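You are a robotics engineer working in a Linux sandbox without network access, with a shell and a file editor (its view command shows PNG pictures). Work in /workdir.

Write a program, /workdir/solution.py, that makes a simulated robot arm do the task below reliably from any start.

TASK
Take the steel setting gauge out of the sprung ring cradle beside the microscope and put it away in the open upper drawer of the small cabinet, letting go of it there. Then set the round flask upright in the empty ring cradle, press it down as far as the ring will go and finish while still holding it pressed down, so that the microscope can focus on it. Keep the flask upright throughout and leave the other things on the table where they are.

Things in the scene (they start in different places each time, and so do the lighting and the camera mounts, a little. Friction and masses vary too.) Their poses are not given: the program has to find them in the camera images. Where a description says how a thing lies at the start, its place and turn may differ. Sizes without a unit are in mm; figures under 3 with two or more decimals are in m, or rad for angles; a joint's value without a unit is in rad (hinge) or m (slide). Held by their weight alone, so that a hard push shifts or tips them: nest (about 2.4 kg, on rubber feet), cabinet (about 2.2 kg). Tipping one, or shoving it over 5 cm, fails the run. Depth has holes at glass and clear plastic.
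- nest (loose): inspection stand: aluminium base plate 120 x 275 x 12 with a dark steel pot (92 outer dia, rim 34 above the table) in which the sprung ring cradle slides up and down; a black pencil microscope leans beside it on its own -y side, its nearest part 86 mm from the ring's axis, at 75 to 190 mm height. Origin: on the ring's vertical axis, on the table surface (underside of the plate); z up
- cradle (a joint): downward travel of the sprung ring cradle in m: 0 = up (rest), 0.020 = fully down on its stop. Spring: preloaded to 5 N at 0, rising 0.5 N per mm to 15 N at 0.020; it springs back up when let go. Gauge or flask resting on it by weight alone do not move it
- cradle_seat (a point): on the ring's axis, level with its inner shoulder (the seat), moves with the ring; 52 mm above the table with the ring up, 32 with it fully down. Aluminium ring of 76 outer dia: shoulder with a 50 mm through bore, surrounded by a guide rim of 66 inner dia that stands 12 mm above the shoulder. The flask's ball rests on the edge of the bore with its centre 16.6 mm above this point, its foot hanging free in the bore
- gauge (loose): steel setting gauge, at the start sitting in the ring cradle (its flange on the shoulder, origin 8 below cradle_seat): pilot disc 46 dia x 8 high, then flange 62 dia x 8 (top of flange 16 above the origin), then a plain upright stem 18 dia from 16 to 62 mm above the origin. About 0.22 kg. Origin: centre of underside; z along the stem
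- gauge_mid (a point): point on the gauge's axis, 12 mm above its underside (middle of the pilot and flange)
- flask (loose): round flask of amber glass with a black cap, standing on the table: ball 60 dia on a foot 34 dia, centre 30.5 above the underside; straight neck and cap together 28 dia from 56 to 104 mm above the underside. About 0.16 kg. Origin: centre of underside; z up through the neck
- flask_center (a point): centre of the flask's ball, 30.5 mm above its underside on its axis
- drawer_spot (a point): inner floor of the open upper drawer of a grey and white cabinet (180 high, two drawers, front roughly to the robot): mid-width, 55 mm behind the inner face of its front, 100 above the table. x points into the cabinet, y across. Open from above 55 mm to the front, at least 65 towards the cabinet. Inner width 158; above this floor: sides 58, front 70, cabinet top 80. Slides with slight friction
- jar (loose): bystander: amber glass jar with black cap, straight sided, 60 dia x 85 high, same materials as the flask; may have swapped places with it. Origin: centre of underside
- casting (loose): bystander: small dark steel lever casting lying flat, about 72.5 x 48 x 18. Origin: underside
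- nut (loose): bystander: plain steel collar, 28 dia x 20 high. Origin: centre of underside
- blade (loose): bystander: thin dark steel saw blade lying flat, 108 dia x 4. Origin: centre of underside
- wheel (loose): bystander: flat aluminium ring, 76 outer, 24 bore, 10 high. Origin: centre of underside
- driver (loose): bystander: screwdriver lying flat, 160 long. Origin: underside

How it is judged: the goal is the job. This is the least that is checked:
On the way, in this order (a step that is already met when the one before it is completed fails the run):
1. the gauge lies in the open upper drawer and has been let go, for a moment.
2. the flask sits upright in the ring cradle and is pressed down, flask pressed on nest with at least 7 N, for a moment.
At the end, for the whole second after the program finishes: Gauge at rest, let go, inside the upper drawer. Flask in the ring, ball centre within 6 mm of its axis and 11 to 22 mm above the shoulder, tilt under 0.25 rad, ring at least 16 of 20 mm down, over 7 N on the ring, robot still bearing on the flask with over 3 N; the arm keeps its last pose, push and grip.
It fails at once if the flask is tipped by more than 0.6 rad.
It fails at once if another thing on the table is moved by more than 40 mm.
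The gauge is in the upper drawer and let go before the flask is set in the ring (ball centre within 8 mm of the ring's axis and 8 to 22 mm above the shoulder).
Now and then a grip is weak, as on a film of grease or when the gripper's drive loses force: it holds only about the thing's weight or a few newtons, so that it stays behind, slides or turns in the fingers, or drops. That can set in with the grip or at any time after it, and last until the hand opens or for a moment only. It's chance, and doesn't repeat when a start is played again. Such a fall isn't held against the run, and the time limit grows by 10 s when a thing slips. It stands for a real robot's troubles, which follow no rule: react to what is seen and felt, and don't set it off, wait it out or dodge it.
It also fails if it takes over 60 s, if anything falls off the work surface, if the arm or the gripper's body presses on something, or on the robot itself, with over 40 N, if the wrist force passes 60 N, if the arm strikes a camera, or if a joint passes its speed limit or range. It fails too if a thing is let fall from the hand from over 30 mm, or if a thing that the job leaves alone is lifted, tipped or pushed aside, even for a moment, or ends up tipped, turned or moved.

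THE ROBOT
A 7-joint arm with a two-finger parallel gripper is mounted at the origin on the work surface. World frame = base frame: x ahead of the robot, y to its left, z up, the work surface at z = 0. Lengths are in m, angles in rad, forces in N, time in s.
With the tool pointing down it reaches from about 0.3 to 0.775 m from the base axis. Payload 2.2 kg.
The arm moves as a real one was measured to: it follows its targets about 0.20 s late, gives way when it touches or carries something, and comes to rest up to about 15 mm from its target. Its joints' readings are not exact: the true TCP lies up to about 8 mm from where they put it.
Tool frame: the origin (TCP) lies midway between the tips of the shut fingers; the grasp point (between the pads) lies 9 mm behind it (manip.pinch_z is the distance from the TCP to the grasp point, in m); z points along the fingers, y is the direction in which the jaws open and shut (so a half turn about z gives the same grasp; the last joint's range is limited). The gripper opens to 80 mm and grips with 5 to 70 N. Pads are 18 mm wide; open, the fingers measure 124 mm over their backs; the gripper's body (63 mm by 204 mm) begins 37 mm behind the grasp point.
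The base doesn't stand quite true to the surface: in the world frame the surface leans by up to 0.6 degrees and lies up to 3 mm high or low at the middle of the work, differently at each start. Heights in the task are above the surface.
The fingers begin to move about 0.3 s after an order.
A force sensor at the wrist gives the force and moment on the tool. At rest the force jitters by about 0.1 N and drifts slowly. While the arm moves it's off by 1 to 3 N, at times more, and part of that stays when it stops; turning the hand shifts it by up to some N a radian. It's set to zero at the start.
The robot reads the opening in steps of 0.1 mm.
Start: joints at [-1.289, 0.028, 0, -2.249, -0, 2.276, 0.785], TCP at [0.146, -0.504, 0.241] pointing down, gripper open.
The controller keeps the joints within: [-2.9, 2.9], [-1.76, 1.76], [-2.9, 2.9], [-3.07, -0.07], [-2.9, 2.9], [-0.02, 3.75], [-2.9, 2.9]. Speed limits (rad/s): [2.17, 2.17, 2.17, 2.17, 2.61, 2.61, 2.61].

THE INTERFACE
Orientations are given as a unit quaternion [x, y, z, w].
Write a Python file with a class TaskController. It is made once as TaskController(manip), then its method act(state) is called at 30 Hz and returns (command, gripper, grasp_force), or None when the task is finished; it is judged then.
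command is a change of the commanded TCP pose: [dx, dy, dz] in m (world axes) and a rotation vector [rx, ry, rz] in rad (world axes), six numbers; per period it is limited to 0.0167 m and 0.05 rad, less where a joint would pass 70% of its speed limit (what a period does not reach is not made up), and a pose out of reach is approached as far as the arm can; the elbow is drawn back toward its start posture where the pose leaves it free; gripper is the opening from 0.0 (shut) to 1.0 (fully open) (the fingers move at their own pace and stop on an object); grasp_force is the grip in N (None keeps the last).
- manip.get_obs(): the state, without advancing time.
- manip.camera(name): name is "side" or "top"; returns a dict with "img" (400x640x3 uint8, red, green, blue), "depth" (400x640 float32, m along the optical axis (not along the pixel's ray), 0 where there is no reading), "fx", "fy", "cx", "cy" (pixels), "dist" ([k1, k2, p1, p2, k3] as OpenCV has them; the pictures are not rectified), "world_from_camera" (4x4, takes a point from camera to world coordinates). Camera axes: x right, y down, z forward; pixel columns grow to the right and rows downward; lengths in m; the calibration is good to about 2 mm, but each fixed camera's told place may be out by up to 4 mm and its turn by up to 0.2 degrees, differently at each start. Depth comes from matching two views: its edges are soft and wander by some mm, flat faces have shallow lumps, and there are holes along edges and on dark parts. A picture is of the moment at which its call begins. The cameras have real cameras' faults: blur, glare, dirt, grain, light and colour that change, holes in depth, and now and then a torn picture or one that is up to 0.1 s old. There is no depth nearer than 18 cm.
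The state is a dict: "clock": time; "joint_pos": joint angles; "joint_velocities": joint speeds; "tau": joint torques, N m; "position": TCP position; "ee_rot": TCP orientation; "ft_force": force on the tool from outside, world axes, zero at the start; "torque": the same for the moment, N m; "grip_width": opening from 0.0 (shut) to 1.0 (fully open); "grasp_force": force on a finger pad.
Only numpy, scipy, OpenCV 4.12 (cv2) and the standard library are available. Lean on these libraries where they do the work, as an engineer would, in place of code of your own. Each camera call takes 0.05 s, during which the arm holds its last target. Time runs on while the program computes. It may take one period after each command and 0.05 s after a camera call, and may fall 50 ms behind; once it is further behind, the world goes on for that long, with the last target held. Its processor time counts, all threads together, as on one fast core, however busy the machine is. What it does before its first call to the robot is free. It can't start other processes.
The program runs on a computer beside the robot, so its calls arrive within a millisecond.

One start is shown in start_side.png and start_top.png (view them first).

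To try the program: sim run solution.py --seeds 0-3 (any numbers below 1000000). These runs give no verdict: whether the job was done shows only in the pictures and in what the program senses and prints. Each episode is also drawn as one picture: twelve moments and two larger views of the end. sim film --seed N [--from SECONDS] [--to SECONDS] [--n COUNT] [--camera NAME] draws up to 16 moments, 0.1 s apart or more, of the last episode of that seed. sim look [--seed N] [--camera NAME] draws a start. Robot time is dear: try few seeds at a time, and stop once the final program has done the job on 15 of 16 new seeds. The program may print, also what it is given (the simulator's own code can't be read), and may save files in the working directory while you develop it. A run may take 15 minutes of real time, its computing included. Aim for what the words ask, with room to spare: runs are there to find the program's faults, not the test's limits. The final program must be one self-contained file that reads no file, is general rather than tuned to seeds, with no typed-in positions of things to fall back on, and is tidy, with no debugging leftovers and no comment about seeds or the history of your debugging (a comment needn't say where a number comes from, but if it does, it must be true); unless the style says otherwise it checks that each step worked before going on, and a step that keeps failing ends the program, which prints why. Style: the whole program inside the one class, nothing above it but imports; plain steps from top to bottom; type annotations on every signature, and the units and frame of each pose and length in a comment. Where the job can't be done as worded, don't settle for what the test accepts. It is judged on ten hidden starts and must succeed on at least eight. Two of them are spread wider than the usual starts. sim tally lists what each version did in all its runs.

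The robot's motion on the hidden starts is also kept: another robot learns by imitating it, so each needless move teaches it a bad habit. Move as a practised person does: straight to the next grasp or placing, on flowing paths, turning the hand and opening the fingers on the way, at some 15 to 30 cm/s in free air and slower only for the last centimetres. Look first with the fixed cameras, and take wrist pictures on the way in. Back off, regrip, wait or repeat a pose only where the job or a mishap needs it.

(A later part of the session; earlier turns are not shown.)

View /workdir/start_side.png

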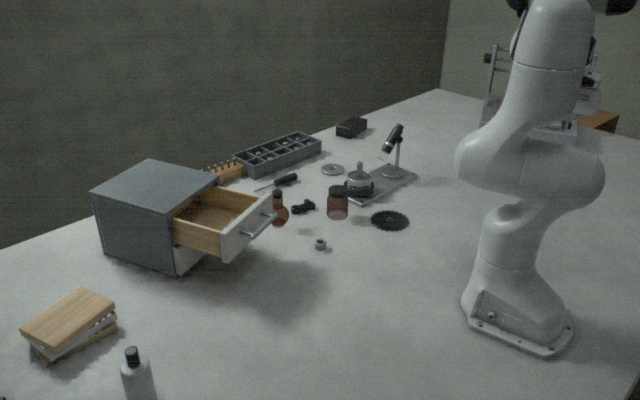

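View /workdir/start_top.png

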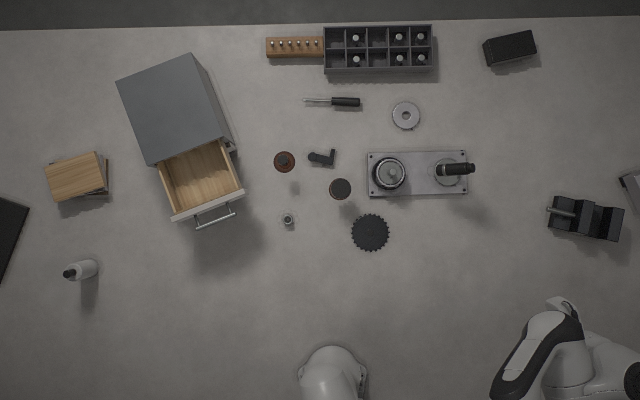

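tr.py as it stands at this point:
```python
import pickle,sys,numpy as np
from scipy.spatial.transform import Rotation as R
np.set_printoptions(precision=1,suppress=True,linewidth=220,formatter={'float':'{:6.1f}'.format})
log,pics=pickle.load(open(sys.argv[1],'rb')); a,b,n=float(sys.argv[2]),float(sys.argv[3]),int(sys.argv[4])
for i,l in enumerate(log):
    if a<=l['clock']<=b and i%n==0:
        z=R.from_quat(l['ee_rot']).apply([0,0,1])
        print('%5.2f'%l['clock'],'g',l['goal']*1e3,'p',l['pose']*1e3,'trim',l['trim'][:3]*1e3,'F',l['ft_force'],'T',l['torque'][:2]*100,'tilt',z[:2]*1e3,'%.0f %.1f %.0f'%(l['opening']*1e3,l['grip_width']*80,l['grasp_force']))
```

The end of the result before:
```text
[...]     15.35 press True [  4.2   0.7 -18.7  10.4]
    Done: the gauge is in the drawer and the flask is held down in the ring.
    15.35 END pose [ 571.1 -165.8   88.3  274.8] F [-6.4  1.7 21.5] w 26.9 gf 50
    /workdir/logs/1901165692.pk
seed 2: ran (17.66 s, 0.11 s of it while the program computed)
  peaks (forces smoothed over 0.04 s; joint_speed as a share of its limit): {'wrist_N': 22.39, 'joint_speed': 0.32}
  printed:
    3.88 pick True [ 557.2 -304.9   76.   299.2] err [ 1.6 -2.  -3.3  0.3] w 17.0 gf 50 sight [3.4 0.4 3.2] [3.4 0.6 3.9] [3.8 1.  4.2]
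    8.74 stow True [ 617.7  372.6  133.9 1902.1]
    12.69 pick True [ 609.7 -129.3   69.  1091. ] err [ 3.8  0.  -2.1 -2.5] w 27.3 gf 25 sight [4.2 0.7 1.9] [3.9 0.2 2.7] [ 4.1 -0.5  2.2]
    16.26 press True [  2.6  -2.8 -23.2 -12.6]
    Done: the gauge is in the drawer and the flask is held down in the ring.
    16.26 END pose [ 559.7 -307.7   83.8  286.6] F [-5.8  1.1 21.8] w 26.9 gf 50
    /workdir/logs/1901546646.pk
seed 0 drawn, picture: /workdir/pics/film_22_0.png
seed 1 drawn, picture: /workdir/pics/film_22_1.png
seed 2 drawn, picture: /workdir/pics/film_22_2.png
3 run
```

```bash
cd /workdir; python3 tr.py logs/1901165692.pk 0 20 4; sim film --seed 0 --from 9 --to 10.5 --n 6
```

View /workdir/pics/film_22_0.png

```text
 0.00 g [ 567.0 -166.5   79.6  264.4] p [ 146.0 -504.2  240.4  281.8] trim [  20.0   20.0  -13.4] F [   0.0    0.0    0.0] T [   0.3   -0.6] tilt [  -0.5    1.6] 56 80.0 0
 0.38 g [ 150.8 -500.3  239.3  281.6] p [ 147.2 -502.9  239.5  283.8] trim [  20.0   20.0  -20.0] F [  -2.3   -1.9    1.6] T [ -14.6   15.0] tilt [  -0.9    3.4] 56 80.0 0
 0.52 g [ 167.8 -486.6  235.2  280.9] p [ 159.6 -491.1  228.0  288.1] trim [  18.9   19.0  -19.0] F [  -0.9    1.2    0.7] T [  -0.7    0.4] tilt [  -3.0   11.2] 56 80.0 0
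 0.65 g [ 193.6 -466.0  229.1  279.8] p [ 176.2 -477.4  217.6  289.5] trim [  12.6   13.0  -12.9] F [   0.0    0.4   -1.9] T [  -1.2   -1.0] tilt [  -5.5   18.0] 56 73.8 0
 0.78 g [ 222.6 -442.7  222.3  278.6] p [ 195.6 -464.8  211.8  288.0] trim [   5.8    7.3   -5.7] F [  -0.1   -0.1   -1.6] T [  -5.2    1.0] tilt [  -7.4   21.8] 56 61.1 0
 0.92 g [ 249.5 -421.1  215.9  277.5] p [ 217.0 -450.6  210.2  285.6] trim [   0.8    4.0    0.5] F [  -0.9    0.2   -1.0] T [  -5.3   -2.1] tilt [  -9.2   23.1] 56 56.3 0
 1.05 g [ 276.5 -399.5  209.6  276.4] p [ 239.4 -433.8  211.0  283.5] trim [  -2.5    2.8    4.5] F [  -1.3   -0.5    1.3] T [  -4.9   -3.0] tilt [ -11.1   21.8] 56 56.0 0
 1.18 g [ 305.5 -376.2  202.7  275.2] p [ 262.9 -414.0  211.2  281.7] trim [  -4.2    2.8    6.1] F [  -1.7   -0.5   -0.8] T [  -5.6   -1.4] tilt [ -13.2   19.0] 56 56.0 0
 1.32 g [ 332.4 -354.7  196.4  274.1] p [ 288.0 -391.7  208.8  280.0] trim [  -4.8    3.1    6.0] F [   0.1   -0.2    1.8] T [  -3.4   -2.5] tilt [ -14.8   16.0] 56 56.0 0
 1.45 g [ 359.3 -333.1  190.0  273.0] p [ 313.7 -367.7  204.5  277.9] trim [  -4.8    2.9    5.0] F [   2.1    1.2   -0.9] T [  -0.9   -5.7] tilt [ -15.1   13.1] 56 56.0 0
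 1.58 g [ 388.3 -309.8  183.2  271.8] p [ 339.2 -342.9  200.5  275.0] trim [  -4.1    1.9    3.2] F [  -0.6    1.7   -1.5] T [  -0.2   -2.1] tilt [ -13.0    9.3] 56 56.0 0
 1.72 g [ 415.2 -288.2  176.8  270.6] p [ 364.9 -318.6  194.8  270.6] trim [  -2.8    0.1    0.8] F [  -0.8   -0.6   -0.3] T [  -1.1   -6.1] tilt [  -8.2    8.0] 56 56.0 0
 1.85 g [ 442.2 -266.6  170.5  269.5] p [ 389.6 -294.4  186.2  266.0] trim [  -0.6   -2.4   -1.2] F [   0.7    1.1    2.9] T [   2.9   -2.9] tilt [  -4.2   10.1] 56 56.0 0
 1.98 g [ 471.2 -243.3  163.6  268.3] p [ 415.8 -273.2  178.1  264.6] trim [   2.3   -5.1   -2.6] F [  -1.0    0.3    0.4] T [   0.4    0.1] tilt [  -3.9    9.2] 56 56.0 0
 2.12 g [ 498.1 -221.7  157.3  267.2] p [ 443.9 -253.9  170.8  264.4] trim [   5.3   -6.9   -3.6] F [  -0.7    0.8   -0.6] T [  -1.2   -1.2] tilt [  -4.0    8.0] 56 56.0 0
 2.25 g [ 525.0 -200.1  150.9  266.1] p [ 473.4 -234.8  163.8  264.6] trim [   7.8   -7.7   -4.4] F [   2.2    0.7   -0.9] T [  -0.8   -2.8] tilt [  -3.2    7.4] 56 56.0 0
 2.38 g [ 551.3 -179.1  143.5  265.0] p [ 503.9 -214.3  156.6  265.2] trim [   9.5   -7.7   -5.0] F [   0.3    0.5    0.9] T [  -1.6   -0.6] tilt [   1.4    7.6] 56 56.0 0
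 2.52 g [ 564.5 -168.5  134.4  264.5] p [ 534.0 -192.4  149.0  265.8] trim [  10.2   -7.6   -5.4] F [   0.2    1.0    2.2] T [   2.8   -7.3] tilt [   8.7    9.6] 56 56.0 0
 2.70 g [ 567.0 -166.5  113.9  264.4] p [ 566.6 -166.9  131.0  265.4] trim [  10.0   -7.7   -5.0] F [   1.2   -0.1    1.1] T [   9.3  -13.0] tilt [  10.3   14.4] 56 56.0 0
 2.93 g [ 567.0 -166.5   96.6  264.4] p [ 566.1 -161.4  117.3  262.0] trim [   9.2   -7.8   -4.3] F [  -0.5    0.4    0.9] T [   3.0   -3.1] tilt [  -7.2   18.8] 56 56.0 0
 3.07 g [ 567.0 -166.5   85.4  264.4] p [ 566.3 -166.3  104.6  257.3] trim [   8.5   -6.7   -3.9] F [  -0.5   -0.1   -0.3] T [  -2.5   -5.8] tilt [  -9.6   18.3] 56 56.0 0
 3.20 g [ 567.0 -166.5   78.0  264.4] p [ 566.5 -170.0   91.0  251.8] trim [   8.6   -5.2   -3.5] F [   1.1   -0.4   -1.3] T [  -5.2   -5.2] tilt [ -11.0   18.9] 56 56.0 0
 3.33 g [ 567.0 -166.5   76.0  264.4] p [ 566.7 -170.1   79.6  251.5] trim [   8.7   -3.9   -2.7] F [  -0.7   -0.1   -1.3] T [  -2.1   -4.6] tilt [ -12.4   19.3] 56 56.0 0
 3.47 g [ 567.0 -166.5   76.0  264.4] p [ 567.6 -168.3   73.3  255.5] trim [   8.7   -3.1   -1.7] F [   0.1    0.2   -0.3] T [  -1.3   -5.1] tilt [ -13.8   17.7] 0 56.0 0
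 3.60 g [ 567.0 -166.5   76.0  264.4] p [ 568.8 -166.9   72.6  259.7] trim [   8.2   -2.8   -0.5] F [   0.4    0.3   -0.9] T [   0.8   -6.4] tilt [ -14.1   13.9] 0 56.0 0
 3.73 g [ 567.0 -166.5   76.0  264.4] p [ 570.1 -166.7   73.2  262.2] trim [   7.3   -2.7    0.5] F [   0.3    0.4   -0.4] T [   1.2   -6.2] tilt [ -13.2    9.8] 0 54.9 0
 3.87 g [ 567.0 -166.5   76.0  264.4] p [ 570.3 -167.2   73.2  263.0] trim [   6.2   -2.6    1.4] F [  -0.0    0.4   -0.6] T [   2.5   -5.5] tilt [ -13.9    6.2] 0 43.6 0
 4.00 g [ 567.0 -166.5   76.0  264.4] p [ 569.9 -167.9   72.9  263.2] trim [   5.2   -2.2    2.4] F [  -0.1    0.4   -0.4] T [   1.3   -5.5] tilt [ -15.4    3.0] 0 30.5 0
 4.13 g [ 567.0 -166.5   76.0  264.4] p [ 569.9 -168.2   72.7  262.8] trim [   5.2   -2.2    2.4] F [   0.1    0.6    0.2] T [  10.0  -17.7] tilt [ -16.0    0.7] 0 17.4 22
 4.27 g [ 567.0 -166.5   77.5  264.4] p [ 570.0 -168.2   72.7  261.5] trim [   4.1   -1.6    3.5] F [  -0.0    0.3   -0.0] T [   3.5   -8.0] tilt [ -15.9   -0.1] 0 17.0 50
 4.40 g [ 567.0 -166.5   86.6  264.4] p [ 570.1 -168.1   72.9  261.2] trim [   3.1   -1.1    4.6] F [  -0.1    0.3   -1.7] T [   0.5   -8.7] tilt [ -16.0   -0.1] 0 17.0 50
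 4.53 g [ 567.0 -166.5  102.2  264.4] p [ 570.8 -168.0   74.4  261.8] trim [   2.0   -0.6    6.0] F [   0.2    0.3   -2.7] T [   3.4   -2.9] tilt [ -13.5    0.3] 0 17.0 50
 4.67 g [ 567.1 -164.6  121.7  273.4] p [ 573.4 -168.4   83.0  262.6] trim [   0.2    0.0    8.4] F [   0.8   -0.6   -3.6] T [   2.2   -6.6] tilt [  -4.3   -1.0] 0 17.0 50
 4.80 g [ 568.2 -150.4  143.8  341.7] p [ 575.0 -168.7  100.6  267.0] trim [  -2.3    0.7   11.3] F [   0.0   -0.4   -2.0] T [  -0.6   -4.8] tilt [  -1.3   -2.5] 0 17.0 50
 4.93 g [ 570.2 -124.0  160.3  468.3] p [ 575.9 -164.9  125.1  300.1] trim [  -5.1    1.7   13.3] F [  -0.4   -1.5   -2.1] T [ -12.6   -3.2] tilt [  -0.4   -6.5] 0 17.0 50
 5.07 g [ 572.4  -94.2  175.0  611.1] p [ 576.6 -147.3  150.1  386.5] trim [  -7.9    3.2   13.9] F [  -0.8   -1.4   -1.2] T [ -11.8   -3.2] tilt [   1.2   -8.2] 0 17.0 50
 5.20 g [ 574.9  -62.1  190.7  765.1] p [ 576.9 -115.2  170.4  511.9] trim [ -10.1    4.3   12.8] F [   0.1    0.3   -1.0] T [  -2.0   -3.7] tilt [   2.0   -7.3] 0 17.0 50
 5.33 g [ 577.1  -32.4  205.3  908.1] p [ 576.2  -78.6  186.0  654.3] trim [ -11.5    3.7   11.0] F [  -0.2    0.3   -1.7] T [   8.3   -1.7] tilt [   1.3   -6.6] 0 17.0 50
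 5.47 g [ 579.4   -2.6  220.0 1051.1] p [ 575.0  -44.9  199.3  801.9] trim [ -11.7    1.5    9.4] F [   1.0    2.1   -1.9] T [  12.2   -1.8] tilt [   0.4   -6.7] 0 17.0 50
 5.60 g [ 581.8   29.5  234.6 1205.1] p [ 574.3  -15.5  212.0  950.5] trim [ -10.9   -0.8    8.7] F [   1.9    3.8   -2.9] T [   7.4   -4.0] tilt [   0.5   -7.5] 0 17.0 50
 5.73 g [ 584.0   59.3  243.0 1348.1] p [ 572.8   11.7  224.0 1099.8] trim [  -8.9   -2.1    8.8] F [   0.5    4.7   -2.3] T [   5.1    1.6] tilt [   1.0   -9.3] 0 17.0 50
 5.87 g [ 586.3   89.1  245.1 1491.1] p [ 573.4   39.5  235.9 1248.1] trim [  -5.9   -2.5    9.5] F [   1.9    3.3   -1.5] T [   6.9    2.5] tilt [   3.1  -10.6] 0 17.0 50
 6.00 g [ 588.7  121.2  244.0 1645.1] p [ 575.3   69.0  245.0 1394.9] trim [  -2.8   -2.2    9.8] F [   0.0    1.9   -0.7] T [   4.0   -0.1] tilt [   6.6   -8.4] 0 17.0 50
 6.13 g [ 591.0  151.0  237.0 1788.0] p [ 576.7   99.8  250.6 1541.3] trim [   0.6   -1.8    8.5] F [   2.3    5.4   -1.8] T [   5.2    2.8] tilt [   9.4   -3.3] 0 17.0 50
 6.27 g [ 593.0  177.3  223.3 1914.4] p [ 579.3  131.3  249.7 1686.6] trim [   4.0   -1.8    6.2] F [   1.2    5.3    0.7] T [   9.3    1.6] tilt [  10.1    4.6] 0 17.0 50
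 6.40 g [ 594.0  191.5  205.8 1982.5] p [ 582.0  160.1  239.9 1825.4] trim [   7.3   -1.7    3.8] F [   1.2    8.2   -0.2] T [  14.0   -0.1] tilt [   3.0    4.3] 0 17.0 50
 6.53 g [ 594.2  193.4  189.0 1991.5] p [ 584.5  182.0  222.5 1927.2] trim [  10.5   -0.9    1.7] F [   0.9    7.3   -1.5] T [  19.3   -0.6] tilt [  -9.9    2.0] 0 17.0 50
 6.67 g [ 594.2  193.4  172.4 1991.5] p [ 588.5  192.5  201.7 1973.5] trim [  12.8   -0.6    0.7] F [  -0.2    6.0   -1.2] T [  19.1   -2.3] tilt [ -16.7    4.1] 0 17.0 50
 6.80 g [ 594.2  193.4  157.9 1991.5] p [ 593.1  192.8  180.8 1986.4] trim [  13.8   -0.5    1.0] F [  -0.2    7.0   -3.9] T [   8.8   -4.5] tilt [ -20.8    5.6] 0 17.0 50
 6.93 g [ 594.2  193.4  149.4 1991.5] p [ 596.4  190.6  162.8 1988.9] trim [  13.4    0.2    2.1] F [  -0.6    6.0   -2.4] T [   3.3   -7.4] tilt [ -23.4    6.8] 0 17.0 50
 7.07 g [ 594.2  193.4  142.8 1991.5] p [ 597.9  190.1  150.4 1990.2] trim [  12.3    1.2    3.5] F [   1.2    5.1   -2.5] T [   3.5   -5.1] tilt [ -24.6    6.4] 0 17.0 50
 7.20 g [ 594.2  193.4  135.8 1991.5] p [ 598.2  191.3  143.7 1992.7] trim [  11.0    2.1    4.8] F [  -0.0    6.1   -2.6] T [   5.1   -4.7] tilt [ -23.4    3.7] 0 17.0 50
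 7.33 g [ 594.2  193.4  129.3 1991.5] p [ 598.3  192.9  139.9 1996.4] trim [   9.6    2.5    5.3] F [   0.1    5.8   -1.5] T [   7.1   -3.2] tilt [ -20.7    0.0] 0 17.0 50
 7.47 g [ 594.2  193.4  122.8 1991.5] p [ 598.4  194.0  135.9 1999.1] trim [   8.2    2.4    4.9] F [   0.7    5.7   -1.0] T [   8.0   -2.2] tilt [ -18.2   -3.6] 0 17.0 50
 7.60 g [ 594.2  193.4  116.3 1991.5] p [ 598.8  194.1  130.3 2000.3] trim [   6.7    2.2    3.8] F [   0.4    6.1   -1.9] T [   8.3   -2.2] tilt [ -16.4   -6.7] 0 17.0 50
 7.73 g [ 598.8  194.1  128.6 2000.5] p [ 600.3  194.9  128.4 2001.8] trim [   6.7    2.2    3.8] F [   0.0    5.5    3.0] T [  -9.9    2.0] tilt [  -8.3   -7.7] 56 17.0 50
 7.87 g [ 598.8  194.1  128.6 2000.5] p [ 600.9  194.8  128.5 2003.9] trim [   6.7    2.2    3.8] F [  -0.0    6.3    0.2] T [  11.9   10.3] tilt [  -7.0  -10.2] 56 17.0 50
 8.00 g [ 598.8  194.1  128.6 2000.5] p [ 601.3  194.6  128.5 2004.5] trim [   6.7    2.2    3.8] F [   0.5    6.1    0.5] T [   9.3    0.3] tilt [  -6.7  -10.6] 56 20.3 0
 8.13 g [ 598.8  194.1  128.7 2000.5] p [ 602.0  194.1  128.6 2004.5] trim [   6.5    2.2    3.8] F [   0.8    6.0    0.3] T [   8.7   -0.9] tilt [  -6.3  -10.9] 56 32.5 0
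 8.27 g [ 598.8  194.1  131.6 2000.5] p [ 602.2  193.8  128.5 2004.4] trim [   5.4    2.3    3.9] F [   0.5    6.1    0.1] T [   9.1   -1.1] tilt [  -6.6  -11.1] 56 45.7 0
 8.40 g [ 598.8  194.1  142.4 2000.5] p [ 602.2  194.1  128.4 2003.6] trim [   4.2    2.3    4.0] F [   0.7    5.9    0.2] T [   7.3    0.8] tilt [  -7.1  -10.7] 56 55.1 0
 8.53 g [ 598.9  193.0  157.2 1989.9] p [ 603.2  195.1  131.2 2002.5] trim [   3.0    2.1    4.7] F [  -0.1    6.2   -0.7] T [   7.5    2.2] tilt [  -3.2   -8.2] 56 55.9 0
 8.67 g [ 599.4  185.4  166.6 1917.5] p [ 604.8  195.7  141.3 1997.5] trim [   1.1    1.6    6.4] F [  -0.2    6.7   -1.1] T [   9.7    1.1] tilt [   4.6   -4.8] 56 56.0 0
 8.80 g [ 600.3  171.9  167.8 1788.9] p [ 605.8  192.4  156.4 1974.9] trim [  -1.0    1.1    8.5] F [   0.8    5.9    0.0] T [  13.4    2.9] tilt [   7.6   -2.0] 56 56.0 0
 8.93 g [ 601.2  156.9  167.2 1645.9] p [ 607.9  182.4  168.6 1892.5] trim [  -3.6    0.8    9.0] F [  -0.4    6.6   -0.8] T [  11.4    1.1] tilt [  10.3   -1.0] 56 56.0 0
 9.07 g [ 602.2  140.8  166.6 1491.9] p [ 608.2  166.6  172.3 1766.0] trim [  -6.2    0.6    7.7] F [   1.5    5.4    0.3] T [   7.6   -1.3] tilt [   9.3   -2.5] 56 56.0 0
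 9.20 g [ 603.2  125.8  166.0 1348.9] p [ 605.7  149.1  170.3 1620.2] trim [  -8.1    1.0    6.3] F [   2.5    5.2    1.5] T [   6.6   -0.8] tilt [  -0.1   -6.2] 56 56.0 0
 9.33 g [ 604.1  110.8  165.4 1205.9] p [ 602.7  132.7  167.4 1467.6] trim [  -8.6    2.0    5.7] F [   1.2    3.6    0.3] T [   6.0   -1.9] tilt [ -10.5   -9.5] 56 56.0 0
 9.47 g [ 605.2   94.7  164.5 1051.9] p [ 601.2  117.7  165.7 1313.3] trim [  -8.1    3.0    5.6] F [   0.7    4.7   -0.7] T [   7.2   -2.8] tilt [ -15.8  -10.9] 56 56.0 0
 9.60 g [ 606.1   79.7  162.1  908.9] p [ 601.2  103.4  165.0 1161.7] trim [  -7.1    3.7    5.7] F [   0.9    4.3    0.7] T [   7.7   -4.0] tilt [ -17.1  -11.3] 56 56.0 0
 9.73 g [ 607.1   64.7  155.8  765.9] p [ 602.2   88.9  164.2 1013.8] trim [  -6.0    4.1    5.7] F [   2.5    2.5    0.8] T [  15.2   -3.7] tilt [ -17.1  -11.1] 56 56.0 0
 9.87 g [ 608.1   48.7  145.4  613.4] p [ 603.4   76.6  163.4  869.0] trim [  -4.9    3.7    5.1] F [   3.0    2.7    1.0] T [  13.2   -8.3] tilt [ -14.8   -7.3] 56 56.0 0
10.00 g [ 608.8   37.0  134.8  501.3] p [ 602.6   60.8  158.8  721.5] trim [  -3.6    2.9    3.3] F [   2.4    2.2    0.2] T [   4.9   -5.0] tilt [ -14.2   -8.0] 56 56.0 0
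10.23 g [ 609.2   31.8  109.9  452.2] p [ 603.7   34.3  133.6  500.6] trim [  -1.6    2.5    1.0] F [   1.2    0.1    2.2] T [   0.8   -6.3] tilt [ -15.0   -9.0] 56 56.0 0
10.42 g [ 609.2   31.8   97.2  452.2] p [ 604.1   31.9  120.7  467.6] trim [   0.4    2.0   -1.1] F [   0.4    0.2   -0.1] T [   2.6   -6.2] tilt [ -15.5   -9.0] 56 56.0 0
10.55 g [ 609.2   31.8   85.4  452.2] p [ 604.2   31.5  107.1  457.1] trim [   2.1    2.0   -2.3] F [   0.6   -0.5   -0.7] T [   4.0   -5.5] tilt [ -15.5  -11.6] 56 56.0 0
10.68 g [ 609.2   31.8   75.0  452.2] p [ 603.8   31.8   93.2  454.3] trim [   3.9    2.0   -2.5] F [   0.2   -0.4    0.4] T [   5.6   -5.8] tilt [ -15.8  -13.5] 56 56.0 0
10.82 g [ 609.2   31.8   69.7  452.2] p [ 603.3   32.0   80.2  453.2] trim [   5.8    2.0   -2.2] F [  -0.4    1.6   -0.3] T [   5.5   -5.6] tilt [ -16.6  -13.6] 56 56.0 0
10.95 g [ 609.2   31.8   69.0  452.2] p [ 604.3   31.9   70.9  451.9] trim [   7.6    1.9   -1.8] F [   1.0    1.3    0.3] T [   5.1   -5.3] tilt [ -17.4  -12.6] 56 56.0 0
11.08 g [ 609.2   31.8   69.0  452.2] p [ 606.6   31.9   67.1  450.4] trim [   8.7    1.9   -1.1] F [   0.1    0.6    0.4] T [   4.2   -5.7] tilt [ -17.3  -10.6] 0 56.0 0
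11.22 g [ 609.2   31.8   69.0  452.2] p [ 609.5   32.1   67.4  448.9] trim [   9.0    1.9   -0.5] F [   0.7    0.8    0.1] T [   4.2   -6.3] tilt [ -13.7   -7.8] 0 56.0 0
11.35 g [ 609.2   31.8   69.0  452.2] p [ 611.4   32.5   68.7  447.9] trim [   8.5    1.7   -0.2] F [   0.9    1.0   -0.0] T [   3.1   -5.8] tilt [ -10.1   -4.9] 0 54.9 0
11.48 g [ 609.2   31.8   69.0  452.2] p [ 611.9   32.8   69.0  447.3] trim [   7.6    1.4   -0.2] F [   0.8    0.4   -0.0] T [   3.4   -6.4] tilt [  -9.2   -2.3] 0 43.6 0
11.62 g [ 609.2   31.8   69.0  452.2] p [ 611.8   33.0   68.9  446.6] trim [   7.4    1.3   -0.2] F [   1.0    0.6    0.4] T [   6.8  -17.1] tilt [  -9.5    0.1] 0 30.5 0
11.75 g [ 609.2   31.8   70.5  452.2] p [ 611.0   34.3   71.2  445.7] trim [   6.5    0.9   -0.2] F [   0.2    0.5    1.8] T [   0.7   12.7] tilt [  -9.6    2.3] 0 26.9 50
11.88 g [ 609.2   31.8   79.6  452.2] p [ 611.2   34.0   71.3  444.4] trim [   5.6    0.4   -0.2] F [  -0.0    0.7    2.1] T [   5.1   11.9] tilt [  -9.5    4.5] 0 26.9 50
12.02 g [ 609.2   31.8   95.0  452.2] p [ 611.5   33.6   71.4  444.4] trim [   4.9   -0.2   -0.4] F [   1.2    0.1   -2.0] T [   3.6   -5.0] tilt [  -9.0    5.5] 0 26.9 50
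12.15 g [ 608.8   30.0  113.6  450.4] p [ 612.7   32.6   74.1  446.4] trim [   3.9   -0.6    1.8] F [   0.8    0.6   -3.2] T [   2.8   -5.4] tilt [  -4.9    4.4] 0 26.9 50
12.28 g [ 606.7   20.3  140.3  441.3] p [ 614.4   31.5   86.3  448.7] trim [   2.4   -0.6    6.4] F [   0.6    0.7   -3.5] T [   5.4   -4.4] tilt [  -1.0    4.1] 0 26.9 50
12.42 g [ 603.4    4.6  169.4  426.4] p [ 615.6   27.9  109.8  446.7] trim [   0.2   -0.6   11.0] F [  -0.0    0.6   -1.2] T [   9.5   -5.2] tilt [   0.0    5.7] 0 26.9 50
12.55 g [ 598.6  -17.7  189.9  405.3] p [ 615.5   18.0  143.3  434.8] trim [  -2.8   -1.2   14.0] F [   2.1    1.6    0.0] T [  10.8   -6.1] tilt [   1.1    8.2] 0 26.9 50
12.68 g [ 591.6  -50.8  193.5  373.9] p [ 612.7   -0.9  179.0  409.2] trim [  -6.3   -1.9   14.7] F [   0.4    1.3    1.0] T [  13.1   -9.4] tilt [   4.4    8.3] 0 26.9 50
12.82 g [ 584.4  -84.5  188.0  342.0] p [ 604.6  -29.3  201.7  376.1] trim [  -9.5   -2.0   12.8] F [   1.5    1.2    0.7] T [  10.4   -7.3] tilt [   8.8    6.8] 0 26.9 50
12.95 g [ 577.2 -118.2  181.2  310.1] p [ 591.0  -65.0  203.8  346.0] trim [ -11.1   -1.3    9.1] F [   1.7    0.9    1.1] T [   0.4   -4.9] tilt [   1.6    4.6] 0 26.9 50
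13.08 g [ 570.5 -149.9  172.1  280.1] p [ 575.5 -101.7  193.7  318.8] trim [  -9.9    0.2    5.8] F [  -0.4    2.1   -2.3] T [  -1.6   -3.3] tilt [ -15.1    2.7] 0 26.9 50
13.22 g [ 567.4 -164.3  160.0  266.4] p [ 562.9 -134.7  183.1  294.7] trim [  -6.6    1.8    3.9] F [   1.9   -1.2   -0.3] T [  -8.7   -0.8] tilt [ -20.5   -0.4] 0 26.9 50
13.35 g [ 567.0 -166.5  147.2  264.4] p [ 556.2 -158.2  172.0  277.9] trim [  -2.4    2.6    2.6] F [   0.5   -1.7   -2.2] T [ -15.4    0.2] tilt [ -21.3   -4.1] 0 26.9 50
13.48 g [ 567.0 -166.5  135.4  264.4] p [ 555.1 -167.4  158.4  271.3] trim [   1.8    3.2    1.5] F [  -1.1   -1.8   -1.5] T [ -11.1   -3.6] tilt [ -22.1   -8.5] 0 26.9 50
13.62 g [ 567.0 -166.5  127.0  264.4] p [ 556.8 -165.2  143.4  275.2] trim [   5.4    3.2    0.9] F [  -0.4   -0.5   -2.1] T [   2.5   -6.4] tilt [ -23.2   -9.8] 0 26.9 50
13.75 g [ 567.0 -166.5  120.3  264.4] p [ 559.7 -161.0  130.7  282.1] trim [   8.2    1.9    1.2] F [   1.2    0.1   -1.8] T [   8.5   -7.4] tilt [ -24.2   -9.2] 0 26.9 50
13.88 g [ 567.0 -166.5  113.7  264.4] p [ 563.7 -160.7  122.8  284.1] trim [   9.6    0.3    1.7] F [   0.1   -0.1    2.5] T [  10.6   20.8] tilt [ -22.3   -9.8] 0 26.9 50
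14.02 g [ 567.0 -166.5  107.0  264.4] p [ 566.7 -163.2  119.5  281.4] trim [   9.6    0.3    1.7] F [   0.5   -0.5   -1.7] T [   3.0  -10.0] tilt [ -20.6   -9.4] 0 26.9 50
14.15 g [ 567.1 -166.5  100.3  264.4] p [ 568.0 -165.1  113.0  278.9] trim [   9.6    0.3    1.7] F [   2.9    0.0    1.0] T [   1.6  -54.8] tilt [ -18.2   -9.3] 0 26.9 50
14.28 g [ 567.5 -166.5   93.7  264.4] p [ 571.2 -165.1  108.7  280.0] trim [   9.6    0.3    1.7] F [  -0.8   -0.2    3.7] T [ -12.0   19.2] tilt [ -11.6   -9.7] 0 26.9 50
14.42 g [ 567.5 -166.5   87.0  264.4] p [ 571.1 -165.2  105.3  279.3] trim [   9.6    0.3    1.7] F [  -1.0    0.4    4.4] T [   5.7   16.2] tilt [ -12.3   -8.1] 0 26.9 50
14.55 g [ 567.5 -166.5   80.3  264.4] p [ 571.1 -165.3  102.4  278.6] trim [   9.6    0.3    1.7] F [  -1.4    0.9    6.1] T [   6.9   32.3] tilt [ -11.5   -6.5] 0 26.9 50
14.68 g [ 567.5 -166.5   73.7  264.4] p [ 571.1 -165.3   98.8  278.0] trim [   9.6    0.3    1.7] F [  -1.6    0.6    8.1] T [   7.6   47.5] tilt [ -10.7   -5.3] 0 26.9 50
14.82 g [ 567.4 -166.5   67.0  264.4] p [ 571.1 -165.4   94.9  277.5] trim [   9.6    0.3    1.7] F [  -2.3    0.5    9.8] T [   7.8   63.8] tilt [  -9.7   -4.2] 0 26.9 50
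14.95 g [ 566.9 -166.5   60.5  264.4] p [ 571.1 -165.4   91.1  276.9] trim [   9.6    0.3    1.7] F [  -3.5    0.5   11.5] T [  11.1   79.9] tilt [  -8.6   -3.2] 0 26.9 50
15.08 g [ 565.8 -166.4   57.3  264.4] p [ 571.2 -165.7   88.4  276.2] trim [   9.6    0.3    1.7] F [  -5.6    1.4   17.4] T [  31.2  148.1] tilt [  -7.1   -2.4] 0 26.9 50
15.22 g [ 564.1 -166.3   56.1  264.4] p [ 571.1 -165.7   88.3  275.4] trim [   9.6    0.3    1.7] F [  -6.1    1.5   19.8] T [  28.8  159.1] tilt [  -6.7   -0.8] 0 26.9 50
15.35 g [ 562.7 -166.1   55.9  264.4] p [ 571.1 -165.8   88.3  274.8] trim [   9.6    0.3    1.7] F [  -6.4    1.7   21.5] T [  31.7  173.4] tilt [  -6.2    0.5] 0 26.9 50
picture: /workdir/pics/part_0_0.png
```

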